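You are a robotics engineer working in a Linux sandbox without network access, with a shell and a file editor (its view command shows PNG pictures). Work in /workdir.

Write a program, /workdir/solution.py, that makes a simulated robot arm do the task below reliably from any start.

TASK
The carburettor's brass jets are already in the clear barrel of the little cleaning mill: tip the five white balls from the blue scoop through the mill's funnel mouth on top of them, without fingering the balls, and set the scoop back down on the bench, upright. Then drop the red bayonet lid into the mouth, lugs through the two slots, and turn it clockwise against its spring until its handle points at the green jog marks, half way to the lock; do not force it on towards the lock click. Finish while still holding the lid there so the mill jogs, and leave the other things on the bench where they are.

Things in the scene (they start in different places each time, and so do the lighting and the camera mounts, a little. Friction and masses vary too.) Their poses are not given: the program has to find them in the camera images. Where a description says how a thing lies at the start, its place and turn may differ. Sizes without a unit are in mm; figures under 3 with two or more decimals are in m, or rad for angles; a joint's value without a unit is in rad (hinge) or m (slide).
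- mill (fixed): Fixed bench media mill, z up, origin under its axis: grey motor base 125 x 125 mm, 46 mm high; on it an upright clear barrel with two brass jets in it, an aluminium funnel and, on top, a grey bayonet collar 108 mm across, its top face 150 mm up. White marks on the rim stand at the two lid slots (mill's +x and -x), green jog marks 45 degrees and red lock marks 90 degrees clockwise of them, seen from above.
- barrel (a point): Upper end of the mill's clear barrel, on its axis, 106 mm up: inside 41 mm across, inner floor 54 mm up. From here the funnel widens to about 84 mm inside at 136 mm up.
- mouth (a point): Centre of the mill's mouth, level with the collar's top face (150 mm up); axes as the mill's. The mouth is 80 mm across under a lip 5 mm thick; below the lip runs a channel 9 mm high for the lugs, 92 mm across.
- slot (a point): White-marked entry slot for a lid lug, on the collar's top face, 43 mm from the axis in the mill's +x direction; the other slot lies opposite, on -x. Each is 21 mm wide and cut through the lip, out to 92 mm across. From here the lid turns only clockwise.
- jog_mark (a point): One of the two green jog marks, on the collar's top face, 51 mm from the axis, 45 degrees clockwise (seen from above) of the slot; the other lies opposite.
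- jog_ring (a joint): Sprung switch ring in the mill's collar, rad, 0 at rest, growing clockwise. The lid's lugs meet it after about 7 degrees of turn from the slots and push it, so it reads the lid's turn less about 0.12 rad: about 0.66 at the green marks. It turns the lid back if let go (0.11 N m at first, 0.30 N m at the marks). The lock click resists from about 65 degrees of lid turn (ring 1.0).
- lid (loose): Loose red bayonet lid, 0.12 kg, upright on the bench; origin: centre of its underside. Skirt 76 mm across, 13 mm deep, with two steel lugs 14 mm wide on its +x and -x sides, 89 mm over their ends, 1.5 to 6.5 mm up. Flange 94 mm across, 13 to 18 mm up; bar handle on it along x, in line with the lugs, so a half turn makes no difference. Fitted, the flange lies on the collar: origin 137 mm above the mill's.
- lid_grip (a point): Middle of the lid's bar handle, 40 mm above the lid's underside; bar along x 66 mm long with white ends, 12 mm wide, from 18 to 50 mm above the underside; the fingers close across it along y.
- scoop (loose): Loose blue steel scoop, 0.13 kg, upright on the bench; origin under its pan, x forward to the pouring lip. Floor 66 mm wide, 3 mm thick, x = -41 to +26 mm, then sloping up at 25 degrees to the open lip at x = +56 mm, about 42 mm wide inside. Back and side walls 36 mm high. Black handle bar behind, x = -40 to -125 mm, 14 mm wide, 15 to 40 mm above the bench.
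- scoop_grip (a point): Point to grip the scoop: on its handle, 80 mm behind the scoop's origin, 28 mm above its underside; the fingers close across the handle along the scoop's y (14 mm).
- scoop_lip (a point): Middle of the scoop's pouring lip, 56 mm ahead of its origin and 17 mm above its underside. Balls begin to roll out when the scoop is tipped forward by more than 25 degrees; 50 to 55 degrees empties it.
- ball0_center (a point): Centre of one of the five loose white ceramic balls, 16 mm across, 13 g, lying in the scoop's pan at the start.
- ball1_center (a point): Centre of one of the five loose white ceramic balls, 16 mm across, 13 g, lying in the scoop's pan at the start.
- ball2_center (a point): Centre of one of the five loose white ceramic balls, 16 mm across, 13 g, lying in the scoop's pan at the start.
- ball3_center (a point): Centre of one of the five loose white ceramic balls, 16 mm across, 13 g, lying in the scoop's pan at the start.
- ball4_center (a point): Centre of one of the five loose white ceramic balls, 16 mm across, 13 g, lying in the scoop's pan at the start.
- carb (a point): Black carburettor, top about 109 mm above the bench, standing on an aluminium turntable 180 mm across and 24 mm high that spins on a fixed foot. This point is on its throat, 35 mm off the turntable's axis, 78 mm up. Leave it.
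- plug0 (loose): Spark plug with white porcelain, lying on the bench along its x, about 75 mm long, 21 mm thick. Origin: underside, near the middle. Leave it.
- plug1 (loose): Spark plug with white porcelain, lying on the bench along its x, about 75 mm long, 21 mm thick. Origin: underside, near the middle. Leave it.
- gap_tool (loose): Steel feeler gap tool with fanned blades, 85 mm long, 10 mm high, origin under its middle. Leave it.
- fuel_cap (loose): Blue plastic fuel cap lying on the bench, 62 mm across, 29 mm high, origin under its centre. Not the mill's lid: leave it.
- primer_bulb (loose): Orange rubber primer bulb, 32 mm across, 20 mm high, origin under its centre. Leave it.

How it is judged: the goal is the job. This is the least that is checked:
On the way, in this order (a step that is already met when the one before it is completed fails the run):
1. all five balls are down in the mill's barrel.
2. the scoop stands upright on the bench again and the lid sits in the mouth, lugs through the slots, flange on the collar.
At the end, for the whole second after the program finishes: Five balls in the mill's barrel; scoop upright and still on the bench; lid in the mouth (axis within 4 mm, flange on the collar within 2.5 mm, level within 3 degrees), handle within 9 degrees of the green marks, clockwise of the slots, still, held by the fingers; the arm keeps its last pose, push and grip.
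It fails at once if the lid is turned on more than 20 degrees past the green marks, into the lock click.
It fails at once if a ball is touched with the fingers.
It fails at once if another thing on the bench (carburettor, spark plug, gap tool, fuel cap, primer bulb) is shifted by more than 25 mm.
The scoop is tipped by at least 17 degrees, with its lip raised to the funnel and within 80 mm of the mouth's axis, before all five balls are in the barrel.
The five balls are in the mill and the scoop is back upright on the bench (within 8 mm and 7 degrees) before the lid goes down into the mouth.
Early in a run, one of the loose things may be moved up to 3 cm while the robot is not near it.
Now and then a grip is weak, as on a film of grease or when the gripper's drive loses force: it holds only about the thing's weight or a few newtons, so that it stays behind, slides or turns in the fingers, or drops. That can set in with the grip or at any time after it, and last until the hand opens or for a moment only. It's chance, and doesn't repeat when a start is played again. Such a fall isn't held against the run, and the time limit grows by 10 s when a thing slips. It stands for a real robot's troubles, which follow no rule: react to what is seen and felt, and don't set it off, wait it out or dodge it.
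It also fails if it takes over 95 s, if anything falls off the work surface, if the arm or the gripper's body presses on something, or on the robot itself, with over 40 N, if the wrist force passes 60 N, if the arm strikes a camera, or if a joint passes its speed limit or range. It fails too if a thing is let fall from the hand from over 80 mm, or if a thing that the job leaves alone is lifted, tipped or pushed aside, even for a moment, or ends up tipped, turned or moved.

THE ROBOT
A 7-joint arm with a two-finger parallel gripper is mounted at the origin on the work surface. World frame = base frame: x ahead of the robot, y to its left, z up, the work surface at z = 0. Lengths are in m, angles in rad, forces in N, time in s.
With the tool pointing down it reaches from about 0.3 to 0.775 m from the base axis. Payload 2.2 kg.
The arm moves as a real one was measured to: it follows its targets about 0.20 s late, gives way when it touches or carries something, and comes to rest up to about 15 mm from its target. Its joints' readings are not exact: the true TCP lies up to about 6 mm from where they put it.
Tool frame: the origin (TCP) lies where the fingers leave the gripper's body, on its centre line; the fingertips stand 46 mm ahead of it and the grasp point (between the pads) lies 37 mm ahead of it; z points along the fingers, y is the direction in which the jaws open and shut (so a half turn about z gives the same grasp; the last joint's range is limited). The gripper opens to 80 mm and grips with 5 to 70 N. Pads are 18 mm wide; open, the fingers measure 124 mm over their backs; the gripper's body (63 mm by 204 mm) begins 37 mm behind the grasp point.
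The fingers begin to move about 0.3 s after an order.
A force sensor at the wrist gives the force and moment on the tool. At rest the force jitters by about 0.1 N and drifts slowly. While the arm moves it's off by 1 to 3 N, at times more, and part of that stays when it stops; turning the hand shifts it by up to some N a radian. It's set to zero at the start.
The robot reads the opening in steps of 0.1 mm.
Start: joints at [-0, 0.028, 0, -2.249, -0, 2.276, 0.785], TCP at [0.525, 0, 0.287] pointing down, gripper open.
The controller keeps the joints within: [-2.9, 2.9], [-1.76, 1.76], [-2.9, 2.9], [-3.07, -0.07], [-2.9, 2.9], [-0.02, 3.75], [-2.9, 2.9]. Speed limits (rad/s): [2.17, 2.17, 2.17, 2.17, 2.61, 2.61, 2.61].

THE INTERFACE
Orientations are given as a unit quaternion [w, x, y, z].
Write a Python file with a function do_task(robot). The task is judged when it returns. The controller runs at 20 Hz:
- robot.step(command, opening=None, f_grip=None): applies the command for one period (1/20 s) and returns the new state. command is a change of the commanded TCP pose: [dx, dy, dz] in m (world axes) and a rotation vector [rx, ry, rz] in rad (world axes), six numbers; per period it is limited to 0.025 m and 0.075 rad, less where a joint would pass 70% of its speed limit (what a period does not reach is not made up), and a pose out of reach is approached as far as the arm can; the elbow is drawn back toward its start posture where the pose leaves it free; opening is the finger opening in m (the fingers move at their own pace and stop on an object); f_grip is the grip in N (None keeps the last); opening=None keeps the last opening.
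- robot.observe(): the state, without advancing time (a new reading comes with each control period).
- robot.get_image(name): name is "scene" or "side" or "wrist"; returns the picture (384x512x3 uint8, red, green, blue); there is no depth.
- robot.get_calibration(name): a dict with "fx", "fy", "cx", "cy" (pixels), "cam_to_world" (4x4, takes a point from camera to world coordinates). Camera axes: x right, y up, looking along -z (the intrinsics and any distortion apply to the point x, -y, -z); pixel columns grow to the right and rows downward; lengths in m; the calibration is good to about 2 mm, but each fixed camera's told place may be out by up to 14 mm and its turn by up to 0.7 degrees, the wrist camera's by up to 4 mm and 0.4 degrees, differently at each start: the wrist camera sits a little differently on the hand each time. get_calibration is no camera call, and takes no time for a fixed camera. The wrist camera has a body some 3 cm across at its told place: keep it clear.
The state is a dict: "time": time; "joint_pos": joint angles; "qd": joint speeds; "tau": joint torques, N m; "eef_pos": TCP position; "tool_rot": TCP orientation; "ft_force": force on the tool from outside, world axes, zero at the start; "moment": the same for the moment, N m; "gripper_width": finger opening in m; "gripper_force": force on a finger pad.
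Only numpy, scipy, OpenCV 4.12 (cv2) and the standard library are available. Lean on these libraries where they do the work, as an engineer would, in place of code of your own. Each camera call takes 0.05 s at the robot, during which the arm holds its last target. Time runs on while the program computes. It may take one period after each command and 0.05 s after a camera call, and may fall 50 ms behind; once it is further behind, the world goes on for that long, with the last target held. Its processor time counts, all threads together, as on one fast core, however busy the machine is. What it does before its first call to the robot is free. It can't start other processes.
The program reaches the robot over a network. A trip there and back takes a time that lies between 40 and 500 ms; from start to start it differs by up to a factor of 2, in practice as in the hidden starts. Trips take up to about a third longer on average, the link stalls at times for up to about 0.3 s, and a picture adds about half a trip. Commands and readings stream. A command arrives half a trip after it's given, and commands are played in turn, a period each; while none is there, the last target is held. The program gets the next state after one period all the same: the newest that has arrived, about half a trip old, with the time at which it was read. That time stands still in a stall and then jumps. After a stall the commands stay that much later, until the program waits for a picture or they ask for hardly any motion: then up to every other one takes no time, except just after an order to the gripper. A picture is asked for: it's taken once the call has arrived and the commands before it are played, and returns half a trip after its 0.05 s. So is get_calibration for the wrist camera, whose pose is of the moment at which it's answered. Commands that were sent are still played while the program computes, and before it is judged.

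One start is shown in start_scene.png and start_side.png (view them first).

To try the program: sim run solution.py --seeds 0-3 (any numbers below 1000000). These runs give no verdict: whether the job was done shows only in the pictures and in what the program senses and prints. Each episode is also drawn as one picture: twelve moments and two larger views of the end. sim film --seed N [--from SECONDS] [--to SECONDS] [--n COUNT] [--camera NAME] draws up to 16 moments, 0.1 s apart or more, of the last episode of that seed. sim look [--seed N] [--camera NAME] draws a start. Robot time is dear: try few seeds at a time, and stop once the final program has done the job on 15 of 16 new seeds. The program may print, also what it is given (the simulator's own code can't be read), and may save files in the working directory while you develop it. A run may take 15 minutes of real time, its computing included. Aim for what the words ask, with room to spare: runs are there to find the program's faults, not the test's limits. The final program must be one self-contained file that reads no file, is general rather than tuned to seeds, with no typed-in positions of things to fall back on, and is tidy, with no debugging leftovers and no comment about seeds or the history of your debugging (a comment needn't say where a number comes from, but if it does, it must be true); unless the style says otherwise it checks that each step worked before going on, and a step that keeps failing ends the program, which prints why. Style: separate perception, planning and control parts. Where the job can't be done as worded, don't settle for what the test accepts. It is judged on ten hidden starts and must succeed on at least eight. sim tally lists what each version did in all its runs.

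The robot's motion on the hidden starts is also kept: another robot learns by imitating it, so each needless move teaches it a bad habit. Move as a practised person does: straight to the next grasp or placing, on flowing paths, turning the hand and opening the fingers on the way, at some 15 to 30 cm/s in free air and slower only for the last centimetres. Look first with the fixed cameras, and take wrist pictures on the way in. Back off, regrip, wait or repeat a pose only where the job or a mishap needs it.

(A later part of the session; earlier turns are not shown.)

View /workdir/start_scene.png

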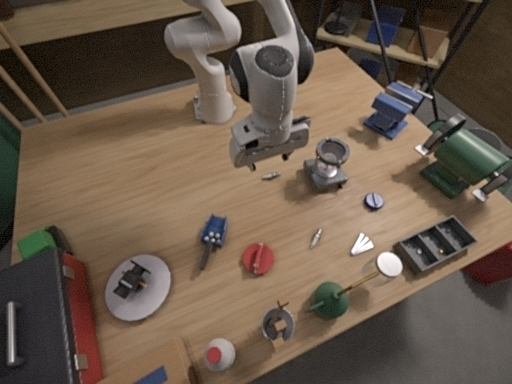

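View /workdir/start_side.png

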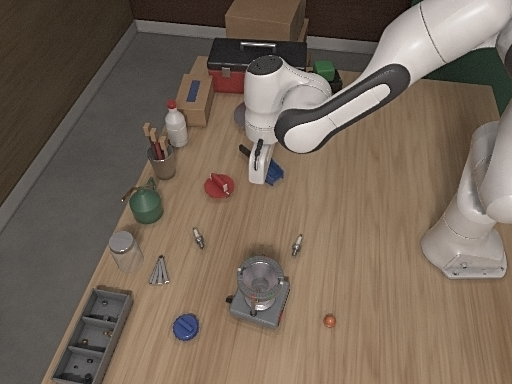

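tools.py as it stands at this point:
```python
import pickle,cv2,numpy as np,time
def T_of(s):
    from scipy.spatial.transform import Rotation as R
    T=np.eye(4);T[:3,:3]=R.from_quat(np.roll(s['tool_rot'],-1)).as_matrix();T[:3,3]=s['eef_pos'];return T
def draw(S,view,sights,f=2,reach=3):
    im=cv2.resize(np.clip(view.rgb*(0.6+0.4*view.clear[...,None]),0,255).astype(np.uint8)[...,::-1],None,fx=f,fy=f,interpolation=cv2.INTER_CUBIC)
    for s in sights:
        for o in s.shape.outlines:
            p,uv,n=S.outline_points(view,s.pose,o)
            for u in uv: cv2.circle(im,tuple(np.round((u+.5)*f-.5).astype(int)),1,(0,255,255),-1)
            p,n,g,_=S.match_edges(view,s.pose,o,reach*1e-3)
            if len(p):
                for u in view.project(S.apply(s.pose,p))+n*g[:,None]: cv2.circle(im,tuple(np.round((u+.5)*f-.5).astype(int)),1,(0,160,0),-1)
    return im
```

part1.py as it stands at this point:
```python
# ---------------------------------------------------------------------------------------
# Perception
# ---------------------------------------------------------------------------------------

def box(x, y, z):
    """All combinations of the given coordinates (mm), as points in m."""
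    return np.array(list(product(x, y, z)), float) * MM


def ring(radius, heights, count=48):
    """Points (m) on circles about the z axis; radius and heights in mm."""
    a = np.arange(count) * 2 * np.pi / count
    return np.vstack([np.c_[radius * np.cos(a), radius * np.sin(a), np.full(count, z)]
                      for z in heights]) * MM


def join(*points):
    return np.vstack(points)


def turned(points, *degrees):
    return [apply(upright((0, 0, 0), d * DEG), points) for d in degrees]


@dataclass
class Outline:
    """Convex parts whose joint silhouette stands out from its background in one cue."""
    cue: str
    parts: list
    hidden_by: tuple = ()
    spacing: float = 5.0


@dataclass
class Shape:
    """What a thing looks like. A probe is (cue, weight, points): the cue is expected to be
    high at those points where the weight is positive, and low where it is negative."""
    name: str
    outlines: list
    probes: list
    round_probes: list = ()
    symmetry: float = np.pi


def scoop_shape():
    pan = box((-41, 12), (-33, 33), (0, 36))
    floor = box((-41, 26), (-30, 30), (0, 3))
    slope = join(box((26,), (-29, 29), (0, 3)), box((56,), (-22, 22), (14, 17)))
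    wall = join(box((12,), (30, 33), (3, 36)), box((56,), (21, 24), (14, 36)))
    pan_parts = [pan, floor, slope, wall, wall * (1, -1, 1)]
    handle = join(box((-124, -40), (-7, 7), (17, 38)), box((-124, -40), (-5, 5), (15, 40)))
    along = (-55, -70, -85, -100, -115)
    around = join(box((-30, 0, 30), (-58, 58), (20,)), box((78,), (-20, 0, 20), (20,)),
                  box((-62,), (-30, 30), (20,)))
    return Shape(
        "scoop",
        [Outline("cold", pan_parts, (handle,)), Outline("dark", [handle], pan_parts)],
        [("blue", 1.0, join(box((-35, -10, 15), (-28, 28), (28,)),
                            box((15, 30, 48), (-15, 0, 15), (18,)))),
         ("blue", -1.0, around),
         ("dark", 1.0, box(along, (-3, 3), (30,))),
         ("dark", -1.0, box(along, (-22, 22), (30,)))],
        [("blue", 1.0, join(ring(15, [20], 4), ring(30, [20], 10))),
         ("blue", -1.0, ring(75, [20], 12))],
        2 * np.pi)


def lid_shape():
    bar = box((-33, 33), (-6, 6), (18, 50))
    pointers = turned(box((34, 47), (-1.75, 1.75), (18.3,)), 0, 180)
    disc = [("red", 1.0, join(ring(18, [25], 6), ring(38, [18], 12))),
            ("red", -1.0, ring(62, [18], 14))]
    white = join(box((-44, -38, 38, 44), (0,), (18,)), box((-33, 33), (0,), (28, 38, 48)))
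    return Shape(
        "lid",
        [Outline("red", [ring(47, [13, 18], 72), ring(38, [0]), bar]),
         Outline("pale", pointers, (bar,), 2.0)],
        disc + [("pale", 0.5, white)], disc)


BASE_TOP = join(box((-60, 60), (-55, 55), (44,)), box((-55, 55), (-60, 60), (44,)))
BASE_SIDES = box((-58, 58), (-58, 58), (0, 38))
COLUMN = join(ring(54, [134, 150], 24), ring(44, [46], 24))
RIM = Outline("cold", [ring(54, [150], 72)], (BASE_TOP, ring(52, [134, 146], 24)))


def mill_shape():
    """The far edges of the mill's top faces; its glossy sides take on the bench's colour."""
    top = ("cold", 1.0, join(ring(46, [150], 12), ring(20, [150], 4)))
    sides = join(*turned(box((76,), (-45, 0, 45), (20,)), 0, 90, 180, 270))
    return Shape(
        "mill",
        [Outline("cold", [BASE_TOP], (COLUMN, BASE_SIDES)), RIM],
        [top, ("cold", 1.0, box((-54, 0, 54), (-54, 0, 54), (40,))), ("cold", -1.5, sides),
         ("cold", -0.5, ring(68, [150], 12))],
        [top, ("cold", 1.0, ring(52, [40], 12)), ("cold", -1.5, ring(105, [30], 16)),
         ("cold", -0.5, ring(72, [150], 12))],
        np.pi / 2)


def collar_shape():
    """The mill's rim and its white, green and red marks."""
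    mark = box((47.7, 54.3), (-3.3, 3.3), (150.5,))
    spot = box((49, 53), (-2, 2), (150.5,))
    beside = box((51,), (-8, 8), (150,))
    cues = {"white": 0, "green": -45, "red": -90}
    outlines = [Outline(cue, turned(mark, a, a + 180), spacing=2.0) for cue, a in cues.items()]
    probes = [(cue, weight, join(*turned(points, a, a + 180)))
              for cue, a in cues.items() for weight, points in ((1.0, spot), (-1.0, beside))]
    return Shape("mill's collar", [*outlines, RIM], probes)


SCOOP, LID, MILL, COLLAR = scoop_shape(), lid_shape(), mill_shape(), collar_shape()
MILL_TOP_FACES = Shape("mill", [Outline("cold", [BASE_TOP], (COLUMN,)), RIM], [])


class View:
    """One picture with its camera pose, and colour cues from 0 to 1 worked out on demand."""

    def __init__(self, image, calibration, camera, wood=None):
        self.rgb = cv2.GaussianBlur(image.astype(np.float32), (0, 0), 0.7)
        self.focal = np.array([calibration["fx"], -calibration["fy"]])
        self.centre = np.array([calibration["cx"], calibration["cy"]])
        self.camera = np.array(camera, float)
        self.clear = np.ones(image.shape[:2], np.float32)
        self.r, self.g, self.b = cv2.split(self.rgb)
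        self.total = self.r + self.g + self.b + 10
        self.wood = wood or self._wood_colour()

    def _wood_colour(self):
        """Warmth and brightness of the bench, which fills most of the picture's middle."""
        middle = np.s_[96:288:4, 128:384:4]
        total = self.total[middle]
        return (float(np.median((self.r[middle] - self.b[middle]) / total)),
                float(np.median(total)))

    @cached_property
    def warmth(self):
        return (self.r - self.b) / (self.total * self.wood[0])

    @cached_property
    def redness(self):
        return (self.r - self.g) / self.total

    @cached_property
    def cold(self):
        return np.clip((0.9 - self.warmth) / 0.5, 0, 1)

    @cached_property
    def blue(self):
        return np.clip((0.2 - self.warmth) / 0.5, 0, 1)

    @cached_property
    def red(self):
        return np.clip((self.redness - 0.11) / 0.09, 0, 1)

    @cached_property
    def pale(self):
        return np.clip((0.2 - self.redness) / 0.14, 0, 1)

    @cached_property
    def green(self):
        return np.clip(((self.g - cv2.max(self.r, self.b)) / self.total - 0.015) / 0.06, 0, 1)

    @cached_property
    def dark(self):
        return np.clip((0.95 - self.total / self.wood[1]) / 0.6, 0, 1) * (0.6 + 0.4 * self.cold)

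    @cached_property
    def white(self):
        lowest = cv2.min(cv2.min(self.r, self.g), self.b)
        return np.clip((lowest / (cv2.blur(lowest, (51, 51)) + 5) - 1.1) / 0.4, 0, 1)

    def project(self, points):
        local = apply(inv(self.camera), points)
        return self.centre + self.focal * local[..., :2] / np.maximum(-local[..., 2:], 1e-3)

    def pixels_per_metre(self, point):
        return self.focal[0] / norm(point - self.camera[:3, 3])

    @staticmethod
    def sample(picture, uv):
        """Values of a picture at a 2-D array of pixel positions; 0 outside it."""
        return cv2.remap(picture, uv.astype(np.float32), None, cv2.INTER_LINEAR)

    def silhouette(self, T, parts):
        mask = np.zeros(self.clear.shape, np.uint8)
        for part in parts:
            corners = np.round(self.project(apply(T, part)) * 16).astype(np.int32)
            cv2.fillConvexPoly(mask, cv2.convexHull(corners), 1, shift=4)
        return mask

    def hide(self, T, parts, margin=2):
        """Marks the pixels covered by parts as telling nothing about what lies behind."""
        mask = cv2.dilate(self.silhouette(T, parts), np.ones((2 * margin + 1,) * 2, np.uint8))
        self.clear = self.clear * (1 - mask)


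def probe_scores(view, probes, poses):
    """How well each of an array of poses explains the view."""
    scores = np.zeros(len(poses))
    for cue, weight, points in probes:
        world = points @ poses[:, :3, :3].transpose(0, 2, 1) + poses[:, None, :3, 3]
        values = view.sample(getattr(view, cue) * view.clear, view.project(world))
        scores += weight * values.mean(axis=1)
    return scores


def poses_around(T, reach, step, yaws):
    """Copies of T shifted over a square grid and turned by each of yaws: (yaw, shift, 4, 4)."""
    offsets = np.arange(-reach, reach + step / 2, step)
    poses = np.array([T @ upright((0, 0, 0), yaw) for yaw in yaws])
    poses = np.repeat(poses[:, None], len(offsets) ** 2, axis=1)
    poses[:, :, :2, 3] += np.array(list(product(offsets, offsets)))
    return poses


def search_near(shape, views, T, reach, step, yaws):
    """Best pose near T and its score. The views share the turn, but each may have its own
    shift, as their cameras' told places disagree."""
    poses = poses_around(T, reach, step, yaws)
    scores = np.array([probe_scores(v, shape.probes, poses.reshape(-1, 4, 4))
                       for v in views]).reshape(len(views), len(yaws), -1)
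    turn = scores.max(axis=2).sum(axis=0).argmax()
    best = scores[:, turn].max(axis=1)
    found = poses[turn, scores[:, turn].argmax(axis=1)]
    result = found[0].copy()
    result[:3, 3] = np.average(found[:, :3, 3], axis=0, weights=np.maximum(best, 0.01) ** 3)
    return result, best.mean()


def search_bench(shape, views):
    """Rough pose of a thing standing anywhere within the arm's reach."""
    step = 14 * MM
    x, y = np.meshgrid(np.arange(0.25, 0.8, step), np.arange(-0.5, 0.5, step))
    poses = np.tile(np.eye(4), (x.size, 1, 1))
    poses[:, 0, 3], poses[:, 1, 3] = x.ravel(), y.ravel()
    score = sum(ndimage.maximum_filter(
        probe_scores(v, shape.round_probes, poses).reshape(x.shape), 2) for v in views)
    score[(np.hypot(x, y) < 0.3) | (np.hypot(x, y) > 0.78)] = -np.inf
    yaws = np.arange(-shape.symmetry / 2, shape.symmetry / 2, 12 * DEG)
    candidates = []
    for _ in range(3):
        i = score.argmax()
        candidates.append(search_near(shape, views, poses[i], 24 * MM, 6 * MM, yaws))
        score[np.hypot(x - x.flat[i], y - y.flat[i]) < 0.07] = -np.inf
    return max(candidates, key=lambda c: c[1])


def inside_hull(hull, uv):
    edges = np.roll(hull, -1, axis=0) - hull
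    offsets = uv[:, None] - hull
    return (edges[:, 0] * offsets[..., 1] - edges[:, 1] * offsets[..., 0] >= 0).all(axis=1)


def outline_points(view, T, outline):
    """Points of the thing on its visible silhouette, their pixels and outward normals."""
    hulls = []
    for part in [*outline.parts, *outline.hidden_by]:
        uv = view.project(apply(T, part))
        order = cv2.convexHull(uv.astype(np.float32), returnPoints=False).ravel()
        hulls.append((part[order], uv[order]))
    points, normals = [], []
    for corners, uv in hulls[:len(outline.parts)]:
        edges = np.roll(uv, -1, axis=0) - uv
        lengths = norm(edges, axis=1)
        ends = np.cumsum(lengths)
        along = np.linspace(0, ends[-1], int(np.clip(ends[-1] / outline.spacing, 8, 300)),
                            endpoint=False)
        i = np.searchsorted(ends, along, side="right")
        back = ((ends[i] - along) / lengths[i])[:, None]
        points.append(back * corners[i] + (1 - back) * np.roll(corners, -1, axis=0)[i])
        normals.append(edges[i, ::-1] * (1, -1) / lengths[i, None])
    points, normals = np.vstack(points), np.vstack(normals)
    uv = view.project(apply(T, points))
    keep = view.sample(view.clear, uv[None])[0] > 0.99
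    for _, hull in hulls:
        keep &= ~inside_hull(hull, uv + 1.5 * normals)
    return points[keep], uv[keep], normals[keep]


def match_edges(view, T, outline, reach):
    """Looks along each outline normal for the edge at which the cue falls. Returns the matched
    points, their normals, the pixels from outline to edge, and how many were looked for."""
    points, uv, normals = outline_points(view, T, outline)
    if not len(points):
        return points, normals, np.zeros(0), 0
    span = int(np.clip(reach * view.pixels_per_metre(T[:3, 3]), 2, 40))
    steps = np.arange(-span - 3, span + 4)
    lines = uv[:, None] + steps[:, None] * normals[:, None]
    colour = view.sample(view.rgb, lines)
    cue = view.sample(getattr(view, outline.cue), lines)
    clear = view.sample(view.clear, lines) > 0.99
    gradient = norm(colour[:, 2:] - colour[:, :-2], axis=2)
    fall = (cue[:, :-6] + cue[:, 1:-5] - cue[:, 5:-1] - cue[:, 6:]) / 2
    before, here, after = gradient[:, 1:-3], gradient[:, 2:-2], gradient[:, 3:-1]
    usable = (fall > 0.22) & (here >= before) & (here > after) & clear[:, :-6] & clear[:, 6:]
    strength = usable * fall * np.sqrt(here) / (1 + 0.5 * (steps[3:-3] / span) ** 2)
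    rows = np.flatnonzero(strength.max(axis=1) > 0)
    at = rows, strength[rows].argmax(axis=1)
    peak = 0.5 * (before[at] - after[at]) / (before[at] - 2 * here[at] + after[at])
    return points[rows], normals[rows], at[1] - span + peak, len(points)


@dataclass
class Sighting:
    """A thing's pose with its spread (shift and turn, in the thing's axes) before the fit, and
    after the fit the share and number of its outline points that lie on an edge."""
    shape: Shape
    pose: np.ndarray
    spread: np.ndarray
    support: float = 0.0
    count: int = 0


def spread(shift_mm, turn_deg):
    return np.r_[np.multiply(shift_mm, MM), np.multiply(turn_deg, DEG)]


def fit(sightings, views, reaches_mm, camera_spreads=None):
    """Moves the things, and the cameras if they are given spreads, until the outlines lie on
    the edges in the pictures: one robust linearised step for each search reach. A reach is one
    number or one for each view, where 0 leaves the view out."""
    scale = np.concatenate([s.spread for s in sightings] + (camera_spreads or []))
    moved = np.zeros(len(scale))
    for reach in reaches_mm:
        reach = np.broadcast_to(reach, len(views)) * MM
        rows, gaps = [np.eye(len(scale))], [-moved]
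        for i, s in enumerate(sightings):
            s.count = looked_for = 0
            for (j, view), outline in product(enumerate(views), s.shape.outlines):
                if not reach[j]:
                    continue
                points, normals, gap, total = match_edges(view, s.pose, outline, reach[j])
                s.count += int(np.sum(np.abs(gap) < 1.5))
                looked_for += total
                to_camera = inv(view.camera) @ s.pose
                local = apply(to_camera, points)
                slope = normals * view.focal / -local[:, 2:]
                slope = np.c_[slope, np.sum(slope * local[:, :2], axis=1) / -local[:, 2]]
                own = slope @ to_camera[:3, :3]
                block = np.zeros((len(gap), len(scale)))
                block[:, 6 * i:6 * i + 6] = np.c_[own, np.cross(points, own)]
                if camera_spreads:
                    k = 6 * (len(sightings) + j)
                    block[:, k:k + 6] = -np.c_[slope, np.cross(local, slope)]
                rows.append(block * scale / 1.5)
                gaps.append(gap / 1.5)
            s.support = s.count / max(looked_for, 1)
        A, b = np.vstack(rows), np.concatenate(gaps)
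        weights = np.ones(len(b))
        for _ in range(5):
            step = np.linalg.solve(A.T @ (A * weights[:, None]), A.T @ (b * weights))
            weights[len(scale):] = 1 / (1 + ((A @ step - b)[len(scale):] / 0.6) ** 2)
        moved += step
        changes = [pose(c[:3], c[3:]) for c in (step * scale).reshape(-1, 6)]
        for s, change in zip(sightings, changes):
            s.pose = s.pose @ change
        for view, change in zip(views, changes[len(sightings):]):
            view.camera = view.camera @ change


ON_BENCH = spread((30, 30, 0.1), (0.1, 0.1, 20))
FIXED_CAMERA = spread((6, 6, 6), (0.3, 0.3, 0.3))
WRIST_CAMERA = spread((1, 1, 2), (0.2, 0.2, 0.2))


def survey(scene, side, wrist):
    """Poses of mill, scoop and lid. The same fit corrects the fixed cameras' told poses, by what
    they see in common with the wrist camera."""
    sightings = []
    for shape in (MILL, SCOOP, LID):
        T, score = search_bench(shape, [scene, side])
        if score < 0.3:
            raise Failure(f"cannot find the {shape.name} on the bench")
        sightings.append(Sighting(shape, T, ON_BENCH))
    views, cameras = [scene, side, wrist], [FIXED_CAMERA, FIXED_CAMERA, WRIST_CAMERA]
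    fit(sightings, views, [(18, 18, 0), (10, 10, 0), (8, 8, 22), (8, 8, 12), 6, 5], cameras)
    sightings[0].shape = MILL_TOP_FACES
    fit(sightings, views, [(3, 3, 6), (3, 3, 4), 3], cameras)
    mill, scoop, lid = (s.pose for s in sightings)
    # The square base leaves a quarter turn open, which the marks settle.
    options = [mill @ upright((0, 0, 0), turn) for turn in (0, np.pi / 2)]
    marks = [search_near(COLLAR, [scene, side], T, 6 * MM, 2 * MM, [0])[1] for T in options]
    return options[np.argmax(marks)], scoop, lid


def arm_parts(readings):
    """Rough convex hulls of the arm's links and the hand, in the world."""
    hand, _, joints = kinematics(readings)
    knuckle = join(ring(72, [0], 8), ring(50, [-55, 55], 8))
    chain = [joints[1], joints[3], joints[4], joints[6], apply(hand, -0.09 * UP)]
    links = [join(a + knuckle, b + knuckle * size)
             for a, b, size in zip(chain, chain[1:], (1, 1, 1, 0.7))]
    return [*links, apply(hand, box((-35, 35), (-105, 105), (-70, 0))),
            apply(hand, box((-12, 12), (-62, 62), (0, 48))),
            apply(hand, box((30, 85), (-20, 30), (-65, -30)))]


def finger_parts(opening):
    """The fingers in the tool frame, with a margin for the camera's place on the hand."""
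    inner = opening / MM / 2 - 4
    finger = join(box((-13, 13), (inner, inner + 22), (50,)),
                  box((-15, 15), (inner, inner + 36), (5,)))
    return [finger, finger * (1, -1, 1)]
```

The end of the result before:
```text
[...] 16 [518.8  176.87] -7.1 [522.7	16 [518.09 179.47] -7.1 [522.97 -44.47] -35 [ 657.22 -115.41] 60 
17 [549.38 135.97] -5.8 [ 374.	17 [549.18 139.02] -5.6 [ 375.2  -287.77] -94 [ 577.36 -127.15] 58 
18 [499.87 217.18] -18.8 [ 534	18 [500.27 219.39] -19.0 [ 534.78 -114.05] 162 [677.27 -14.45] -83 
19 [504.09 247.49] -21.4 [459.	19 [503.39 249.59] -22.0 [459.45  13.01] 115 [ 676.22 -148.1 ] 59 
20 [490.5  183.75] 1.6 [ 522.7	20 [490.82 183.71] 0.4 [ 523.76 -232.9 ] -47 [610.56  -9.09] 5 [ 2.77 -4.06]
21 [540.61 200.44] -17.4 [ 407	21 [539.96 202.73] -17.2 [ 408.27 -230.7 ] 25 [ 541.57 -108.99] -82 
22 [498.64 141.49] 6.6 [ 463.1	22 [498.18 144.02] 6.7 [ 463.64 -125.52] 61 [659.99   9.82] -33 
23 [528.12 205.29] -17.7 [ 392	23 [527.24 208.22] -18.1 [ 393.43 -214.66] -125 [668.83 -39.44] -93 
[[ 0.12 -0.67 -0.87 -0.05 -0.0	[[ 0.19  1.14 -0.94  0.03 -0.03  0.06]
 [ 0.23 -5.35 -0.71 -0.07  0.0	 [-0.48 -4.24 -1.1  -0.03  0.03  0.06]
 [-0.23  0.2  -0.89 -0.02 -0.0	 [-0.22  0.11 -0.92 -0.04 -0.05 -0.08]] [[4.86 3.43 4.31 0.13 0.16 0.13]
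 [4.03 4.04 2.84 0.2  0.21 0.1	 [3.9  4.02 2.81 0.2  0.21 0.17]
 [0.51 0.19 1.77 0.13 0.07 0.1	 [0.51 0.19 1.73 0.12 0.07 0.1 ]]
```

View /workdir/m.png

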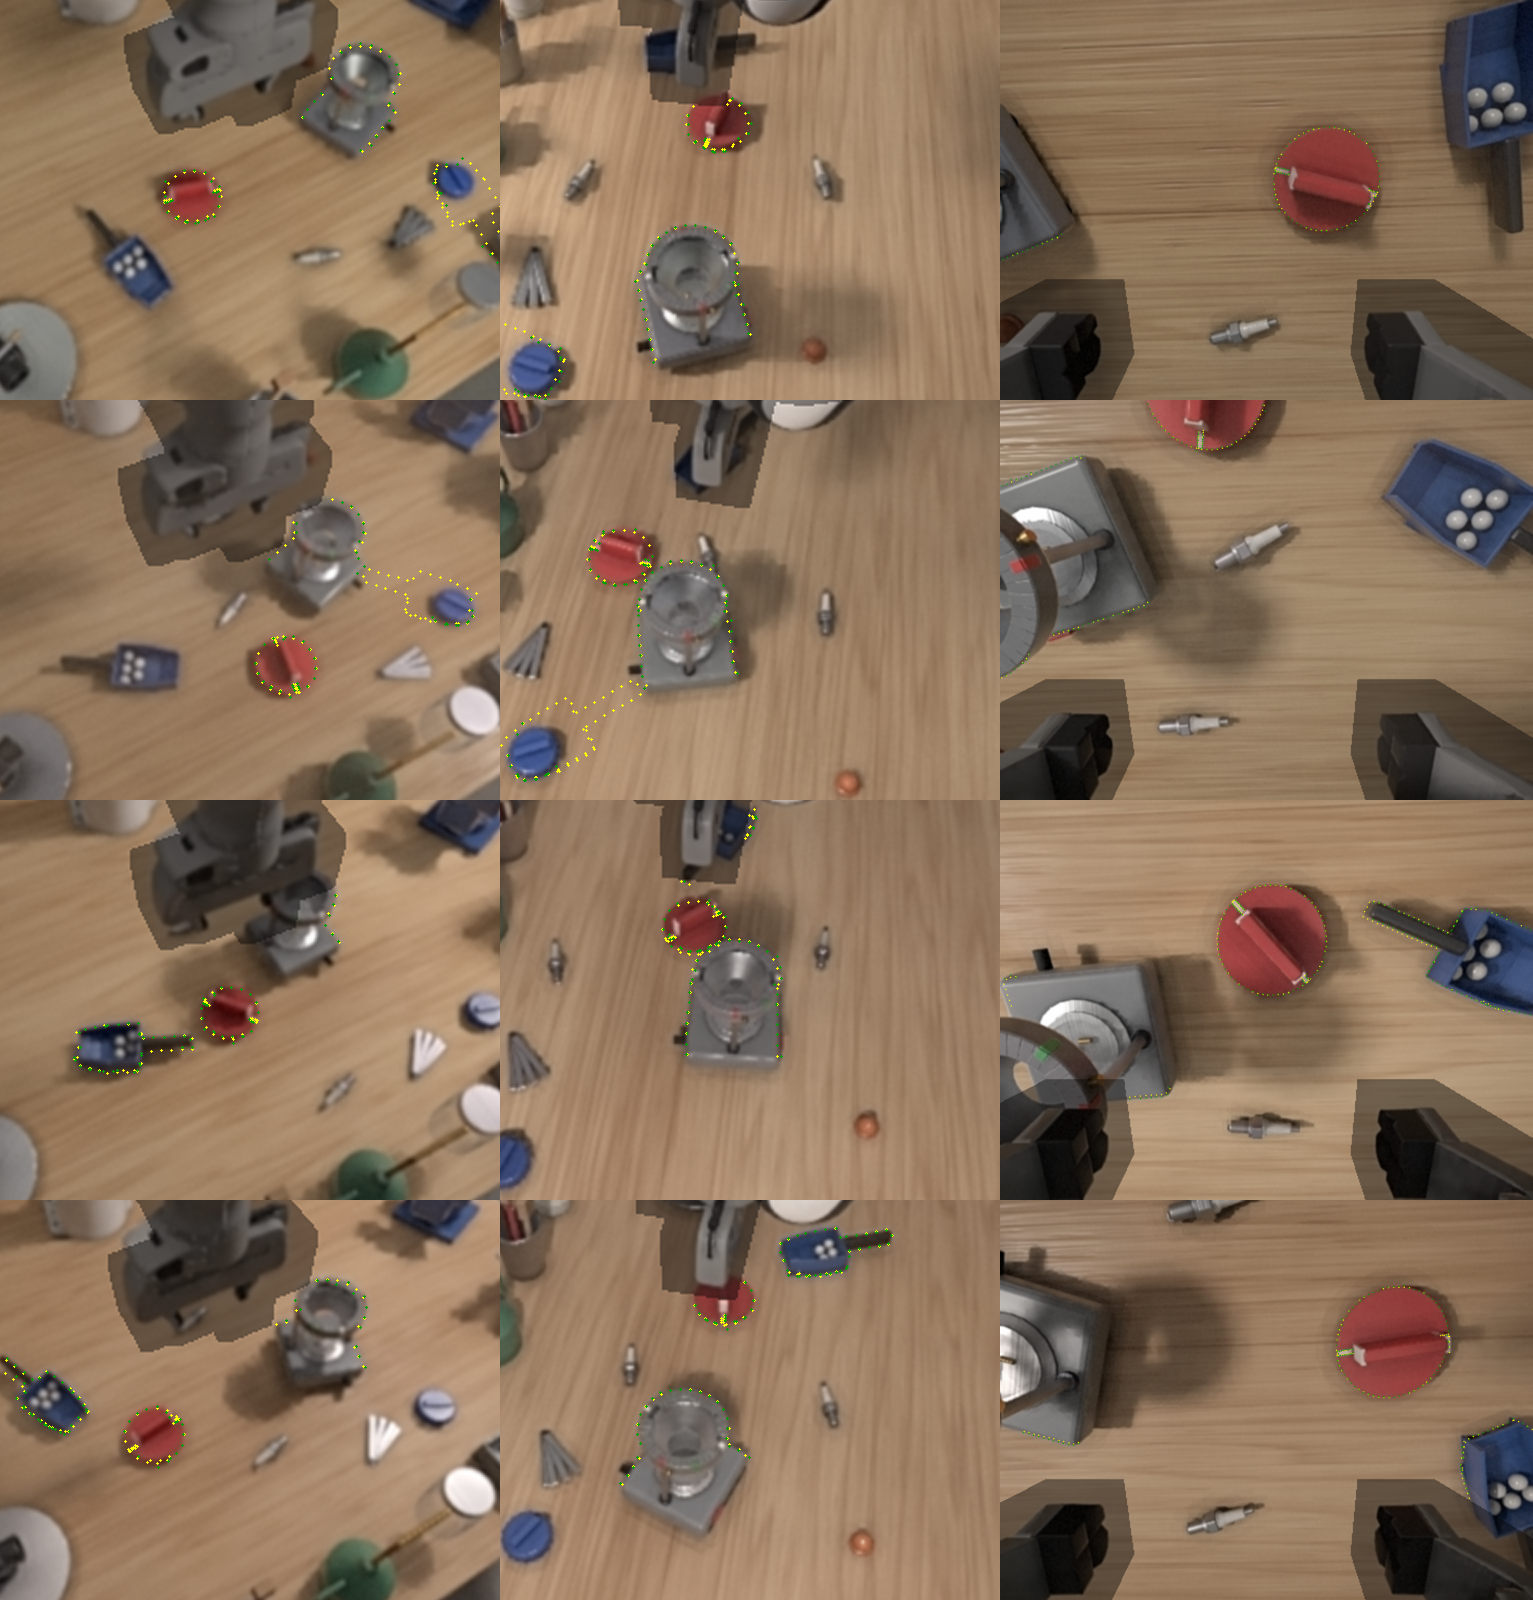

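```bash
cd /workdir; cat > t3.py <<'E'
from tools import *; import S
def rect(v,T,z,half=.08,f=3):
    a=np.arange(-half,half,.001/f); X,Y=np.meshgrid(a,-a)
    im=v.sample(v.rgb,v.project(S.apply(T,np.dstack([X,Y,np.full_like(X,z)])))).astype(np.uint8)[...,::-1].copy()
    for k in (-60,0,60):
        p=int((k*1e-3+half)*1000*f); c=(0,255,255)
        im[p,::4]=c; im[::4,p]=c
    return im
rows=[]
for f in ['554','555','493']:
    D=pickle.load(open(f'data/c{f}.pkl','rb')); P=D['shots']; cal=P[2][2]
    mount=np.linalg.inv(T_of(P[2][3]))@cal['cam_to_world']; wood=S.View(P[2][1],cal,np.eye(4)).wood
    V=[S.View(p[1],cal,S.kinematics(p[3]['joint_pos'])[0]@mount,wood) for p in P]
    T,sc=S.search_near(S.COLLAR,[V[3]],D['poses'][0],.024,.002,np.arange(-8,9,2)*S.DEG)
    s=S.Sighting(S.COLLAR,T,S.spread((10,10,5),(.3,.3,10))); S.fit([s],[V[3]],(4,3,2,1.5)); print(s.pose[:3,3])
    rows.append(np.hstack([rect(V[j],s.pose,.044) for j in (2,6,9)]))
cv2.imwrite('m.png',np.vstack(rows))
E
python3 t3.py
```

View /workdir/m.png

```text
[ 0.55541388  0.1942411  -0.00212737]
[ 0.55400748  0.15411305 -0.0008174 ]
[0.48854483 0.18667935 0.00249943]
```

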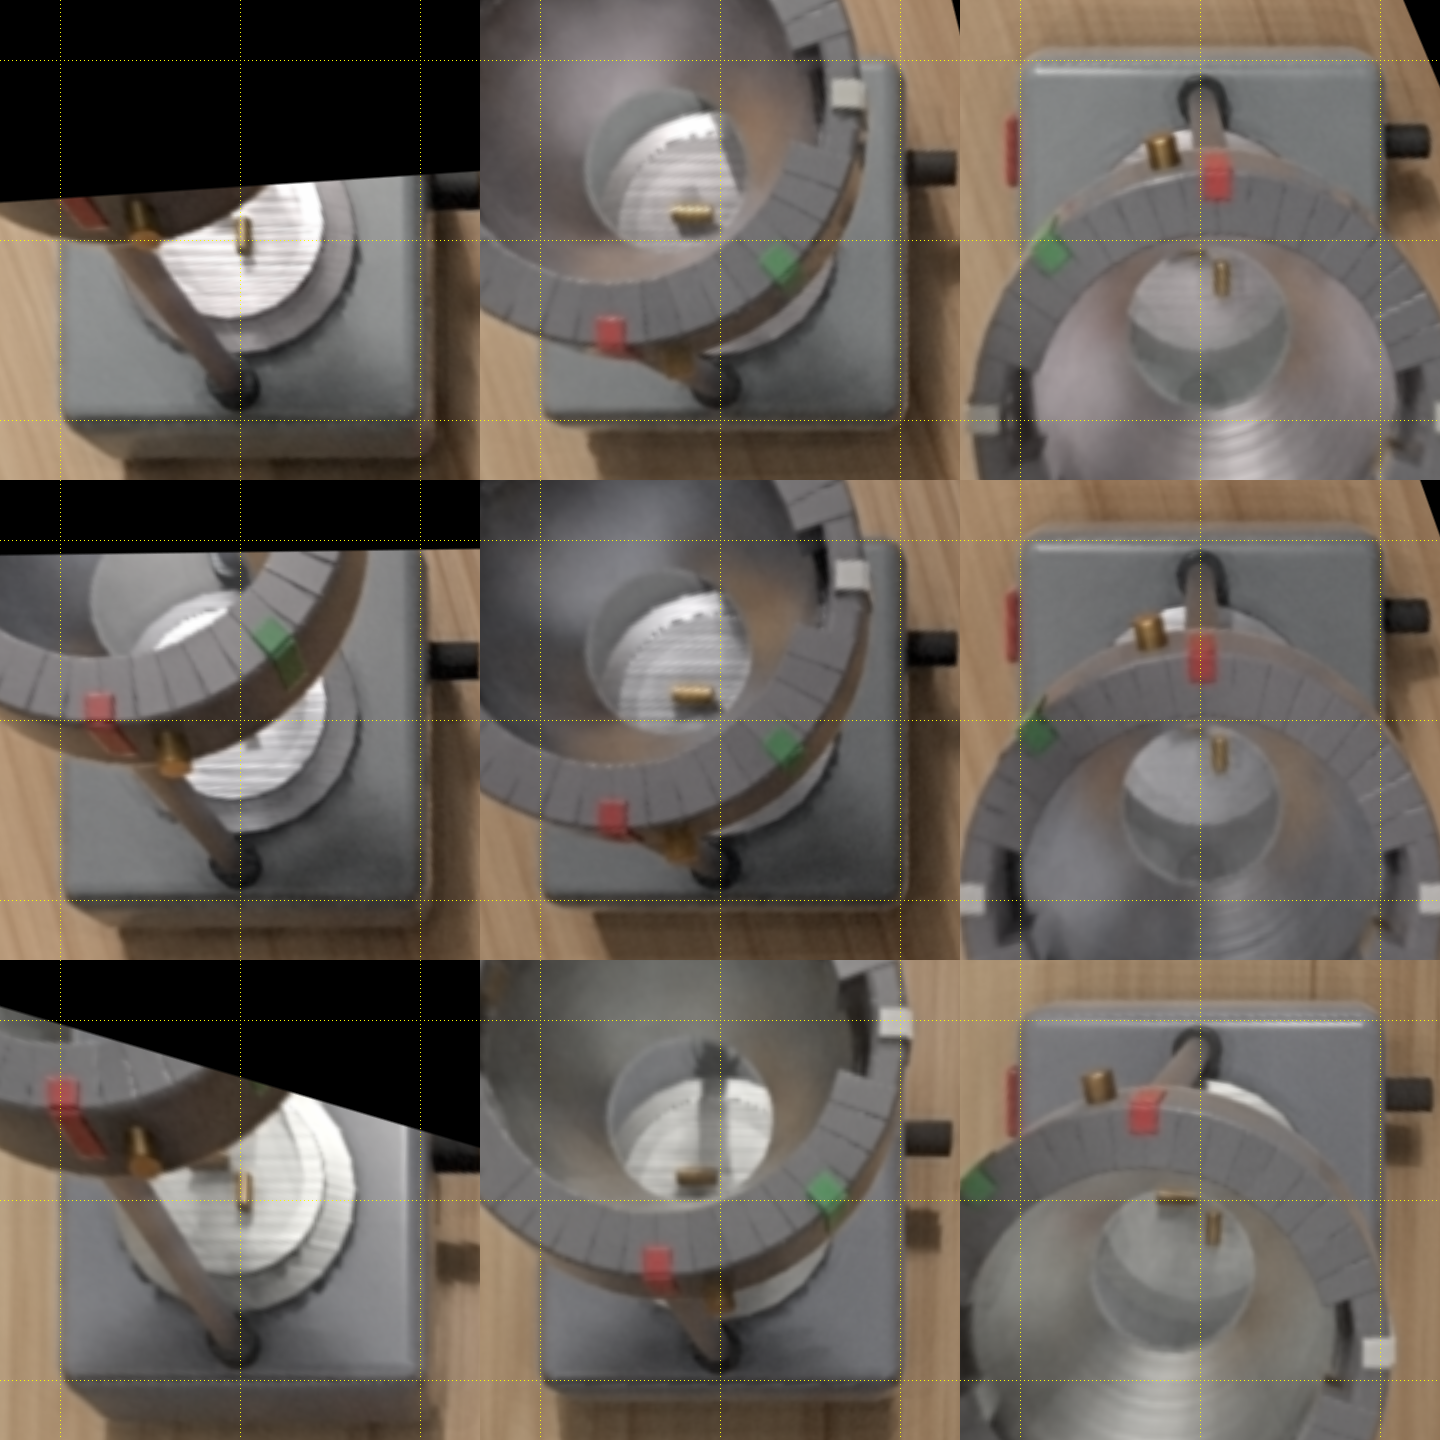

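```bash
cd /workdir; python3 - <<'E'
s=open('part1.py').read()
s=s.replace('''np.array([calibration["cx"], calibration["cy"]])''','''np.array([calibration["cx"], calibration["cy"]]) - 0.5''')
a=s.index("def probe_scores"); b=s.index("def poses_around")
s=s[:a]+'''def probe_scores(view, probes, poses):
    """For each of an array of poses, how well it explains the view and how much of it is seen."""
    scores, seen = np.zeros(len(poses)), np.zeros(len(poses))
    for cue, weight, points in probes:
        world = points @ poses[:, :3, :3].transpose(0, 2, 1) + poses[:, None, :3, 3]
        uv = view.project(world)
        clear = view.sample(view.clear, uv)
        scores += weight * (view.sample(getattr(view, cue), uv) * clear).mean(axis=1)
        seen += clear.mean(axis=1) / len(probes)
    return scores, seen


'''+s[b:]
s=s.replace('''    scores = np.array([probe_scores(v, shape.probes, poses.reshape(-1, 4, 4))
                       for v in views]).reshape(len(views), len(yaws), -1)
''','''    results = np.array([probe_scores(v, shape.probes, poses.reshape(-1, 4, 4)) for v in views])
    scores, seen = results.reshape(len(views), 2, len(yaws), -1).swapaxes(0, 1)
''').replace("    return result, best.mean()","    return result, best.sum() / max(seen[:, turn].mean(axis=1).sum(), 1.0)")
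s=s.replace('''    score = sum(ndimage.maximum_filter(
        probe_scores(v, shape.round_probes, poses).reshape(x.shape), 2) for v in views)
''','''    results = np.array([probe_scores(v, shape.round_probes, poses) for v in views])
    scores, seen = results.reshape(len(views), 2, *x.shape).swapaxes(0, 1)
    score = ndimage.maximum_filter(scores, (1, 2, 2)).sum(axis=0) / np.maximum(seen.sum(axis=0), 1)
''').replace("for _ in range(3):\n        i = score","for _ in range(4):\n        i = score")
s=s.replace("    return max(candidates, key","    if 'DBG' in globals(): print(shape.name,sorted([round(c[1],2) for c in candidates])[::-1],end=' ')\n    return max(candidates, key")
s=s.replace('''Shape("mill", [Outline("cold", [BASE_TOP], (COLUMN,)), RIM], [])''','''Shape("mill", [Outline("lit", [BASE_TOP], (COLUMN,)), RIM], [])''')
s=s.replace('''    @cached_property
    def white''','''    @cached_property
    def lit(self):
        """Falls from a grey top face both to the bench and to the face's own darker side."""
        return 2.5 * np.minimum(self.total / self.wood[1], 0.7) - np.minimum(self.warmth, 1.2)

    @cached_property
    def white''')
open('part1.py','w').write(s)
E
sed -i 's/^dq=/S.DBG=1;dq=/' t5.py; python3 t5.py 0.2
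```

```text
mill [np.float64(1.44), np.float64(0.89), np.float64(0.83), np.float64(0.72)] scoop [np.float64(1.32), np.float64(0.68), np.float64(0.52), np.float64(0.33)] lid [np.float64(1.13), np.float64(0.74), np.float64(0.6), np.float64(0.47)] 0 [520.18 161.9 ] -22.2 [ 483.42 -219.87] -136 [657.87 -55.98] 60 [-1.44  2.44]
mill [np.float64(1.48), np.float64(0.95), np.float64(0.73), np.float64(0.66)] scoop [np.float64(1.3), np.float64(0.87), np.float64(0.53), np.float64(0.41)] lid [np.float64(1.18), np.float64(0.74), np.float64(0.59), np.float64(0.56)] 1 [512.82 255.19] 20.6 [ 587.25 -185.41] 14 [510.47 -54.51] 74 [ 3.52 -3.01]
mill [np.float64(1.39), np.float64(0.96), np.float64(0.88), np.float64(0.69)] scoop [np.float64(1.56), np.float64(0.98), np.float64(0.69), np.float64(0.44)] lid [np.float64(1.14), np.float64(0.78), np.float64(0.63), np.float64(0.58)] 2 [486.27 161.76] -18.3 [ 445.18 -237.72] -51 [568.36 -33.88] 7 [ 3.04 -1.58]
mill [np.float64(1.44), np.float64(1.01), np.float64(0.85), np.float64(0.78)] scoop [np.float64(1.25), np.float64(0.66), np.float64(0.45), np.float64(0.39)] lid [np.float64(1.14), np.float64(0.76), np.float64(0.61), np.float64(0.59)] 3 [470.41 158.42] 3.8 [ 522.39 -199.91] -113 [545.92  -6.02] 42 
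mill [np.float64(1.37), np.float64(0.91), np.float64(0.79), np.float64(0.74)] scoop [np.float64(1.0), np.float64(0.79), np.float64(0.45), np.float64(0.3)] lid [np.float64(1.1), np.float64(0.8), np.float64(0.59), np.float64(0.56)] 4 [555.91 193.68] -19.1 [ 596.96 -135.97] 91 [670.99   8.07] 15 [ 0.98 -0.26]
mill [np.float64(1.42), np.float64(0.92), np.float64(0.76), np.float64(0.75)] scoop [np.float64(1.5), np.float64(0.78), np.float64(0.68), np.float64(0.63)] lid [np.float64(1.18), np.float64(0.8), np.float64(0.72), np.float64(0.62)] 5 [546.   231.07] -9.3 [482.73 -46.53] 73 [664.34 -65.3 ] -77 
mill [np.float64(1.39), np.float64(0.95), np.float64(0.81), np.float64(0.69)] scoop [np.float64(1.32), np.float64(0.87), np.float64(0.7), np.float64(0.55)] lid [np.float64(1.13), np.float64(0.74), np.float64(0.71), np.float64(0.58)] 6 [512.38 173.39] -5.6 [ 435.19 -165.93] 71 [678.74  20.51] 43 
mill [np.float64(1.37), np.float64(0.98), np.float64(0.75), np.float64(0.69)] scoop [np.float64(1.14), np.float64(0.61), np.float64(0.56), np.float64(0.44)] lid [np.float64(1.11), np.float64(0.69), np.float64(0.55), np.float64(0.48)] 7 [522.59 249.29] -14.0 [ 571.65 -109.34] 125 [661.82   2.95] 81 
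mill [np.float64(1.4), np.float64(0.88), np.float64(0.75), np.float64(0.61)] scoop [np.float64(0.98), np.float64(0.68), np.float64(0.49), np.float64(0.4)] lid [np.float64(1.11), np.float64(0.71), np.float64(0.55), np.float64(0.52)] 8 [492.33 261.07] 13.0 [ 505.09 -156.36] -19 [646.92  -1.08] 71 
mill [np.float64(1.46), np.float64(0.93), np.float64(0.79), np.float64(0.69)] scoop [np.float64(1.0), np.float64(0.69), np.float64(0.66), np.float64(0.28)] lid [np.float64(1.16), np.float64(0.69), np.float64(0.58), np.float64(0.56)] 9 [547.92 157.91] 13.3 [ 419.23 -291.3 ] -74 [679.65 -20.88] -38 
mill [np.float64(1.38), np.float64(0.96), np.float64(0.67), np.float64(0.61)] scoop [np.float64(0.99), np.float64(0.66), np.float64(0.65), np.float64(0.43)] lid [np.float64(1.14), np.float64(0.79), np.float64(0.6), np.float64(0.58)] 10 [552.69 157.05] -16.2 [ 505.55 -129.43] 1 [ 646.34 -128.51] 30 [-2.06  3.42]
mill [np.float64(1.33), np.float64(1.01), np.float64(0.88), np.float64(0.7)] scoop [np.float64(1.16), np.float64(0.88), np.float64(0.83), np.float64(0.34)] lid [np.float64(1.15), np.float64(0.91), np.float64(0.6), np.float64(0.58)] 11 [471.19 185.58] -21.4 [ 373.42 -278.41] -164 [ 610.27 -128.67] 48 
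mill [np.float64(1.43), np.float64(0.96), np.float64(0.74), np.float64(0.7)] scoop [np.float64(1.58), np.float64(0.77), np.float64(0.61), np.float64(0.34)] lid [np.float64(1.16), np.float64(0.83), np.float64(0.7), np.float64(0.57)] 12 [487.82 254.18] -15.9 [590.36 -98.38] 76 [700.89 -84.66] -46 
mill [np.float64(1.4), np.float64(0.93), np.float64(0.83), np.float64(0.82)] scoop [np.float64(1.23), np.float64(0.84), np.float64(0.81), np.float64(0.77)] lid [np.float64(1.1), np.float64(0.78), np.float64(0.56), np.float64(0.54)] 13 [549.6  237.75] -10.2 [ 492.78 -218.85] 60 [591.82  75.66] -9 
mill [np.float64(1.38), np.float64(1.0), np.float64(0.84), np.float64(0.83)] scoop [np.float64(0.95), np.float64(0.71), np.float64(0.34), np.float64(0.26)] lid [np.float64(1.15), np.float64(0.75), np.float64(0.59), np.float64(0.53)] 14 [542.58 169.6 ] 17.4 [ 572.95 -161.14] 61 [667.79  41.19] -10 
mill [np.float64(1.49), np.float64(0.97), np.float64(0.74), np.float64(0.6)] scoop [np.float64(1.33), np.float64(0.97), np.float64(0.76), np.float64(0.42)] lid [np.float64(1.19), np.float64(0.67), np.float64(0.66), np.float64(0.6)] 15 [530.4  238.51] -20.5 [533.33  33.75] 102 [ 573.52 -178.74] 29 
mill [np.float64(1.45), np.float64(1.03), np.float64(0.76), np.float64(0.67)] scoop [np.float64(1.45), np.float64(0.72), np.float64(0.56), np.float64(0.34)] lid [np.float64(1.18), np.float64(0.72), np.float64(0.6), np.float64(0.57)] 16 [517.56 180.27] -6.5 [522.69 -45.78] -35 [ 656.48 -116.67] 60 
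mill [np.float64(1.36), np.float64(0.96), np.float64(0.74), np.float64(0.71)] scoop [np.float64(1.44), np.float64(0.78), np.float64(0.55), np.float64(0.38)] lid [np.float64(1.04), np.float64(0.76), np.float64(0.6), np.float64(0.58)] 17 [548.69 139.59] -5.9 [ 374.32 -288.74] -94 [ 576.63 -128.28] 58 
mill [np.float64(1.4), np.float64(0.97), np.float64(0.74), np.float64(0.61)] scoop [np.float64(1.09), np.float64(0.71), np.float64(0.5), np.float64(0.26)] lid [np.float64(1.19), np.float64(0.77), np.float64(0.62), np.float64(0.58)] 18 [502.11 223.63] -19.1 [ 534.28 -115.22] 162 [676.53 -15.73] -83 
mill [np.float64(1.46), np.float64(0.95), np.float64(0.88), np.float64(0.75)] scoop [np.float64(1.4), np.float64(1.06), np.float64(0.73), np.float64(0.39)] lid [np.float64(1.17), np.float64(0.79), np.float64(0.77), np.float64(0.72)] 19 [504.01 251.08] -21.7 [459.09  11.49] 115 [ 675.66 -149.33] 59 
mill [np.float64(1.38), np.float64(0.93), np.float64(0.9), np.float64(0.74)] scoop [np.float64(1.42), np.float64(0.81), np.float64(0.78), np.float64(0.39)] lid [np.float64(1.13), np.float64(0.76), np.float64(0.57), np.float64(0.54)] 20 [489.86 185.86] 1.1 [ 522.98 -233.97] -47 [610.12 -10.36] 5 [ 1.51 -1.06]
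mill [np.float64(1.41), np.float64(0.9), np.float64(0.72), np.float64(0.64)] scoop [np.float64(1.48), np.float64(0.79), np.float64(0.75), np.float64(0.69)] lid [np.float64(1.25), np.float64(0.61), np.float64(0.6), np.float64(0.56)] 21 [540.61 205.98] -19.2 [ 407.47 -231.06] 24 [ 541.03 -110.2 ] -82 
mill [np.float64(1.3), np.float64(0.9), np.float64(0.88), np.float64(0.69)] scoop [np.float64(1.18), np.float64(0.72), np.float64(0.54), np.float64(0.39)] lid [np.float64(1.18), np.float64(0.76), np.float64(0.74), np.float64(0.62)] 22 [498.53 145.66] 8.0 [ 463.09 -126.55] 61 [659.49   8.61] -33 
mill [np.float64(1.42), np.float64(0.95), np.float64(0.79), np.float64(0.67)] scoop [np.float64(1.29), np.float64(0.84), np.float64(0.69), np.float64(0.33)] lid [np.float64(1.15), np.float64(0.64), np.float64(0.56), np.float64(0.53)] 23 [526.83 209.73] -17.3 [ 392.2  -215.44] -126 [668.07 -40.55] -93 
[[-0.35 -0.19  1.47 -0.01  0.05  0.03]
 [ 0.22 -2.61 -0.44 -0.11 -0.01  0.04]
 [-0.23  0.1  -0.93 -0.03 -0.03 -0.03]] [[4.57 3.45 4.21 0.15 0.16 0.14]
 [4.13 3.87 2.79 0.2  0.22 0.18]
 [0.52 0.2  1.84 0.12 0.08 0.09]]
```

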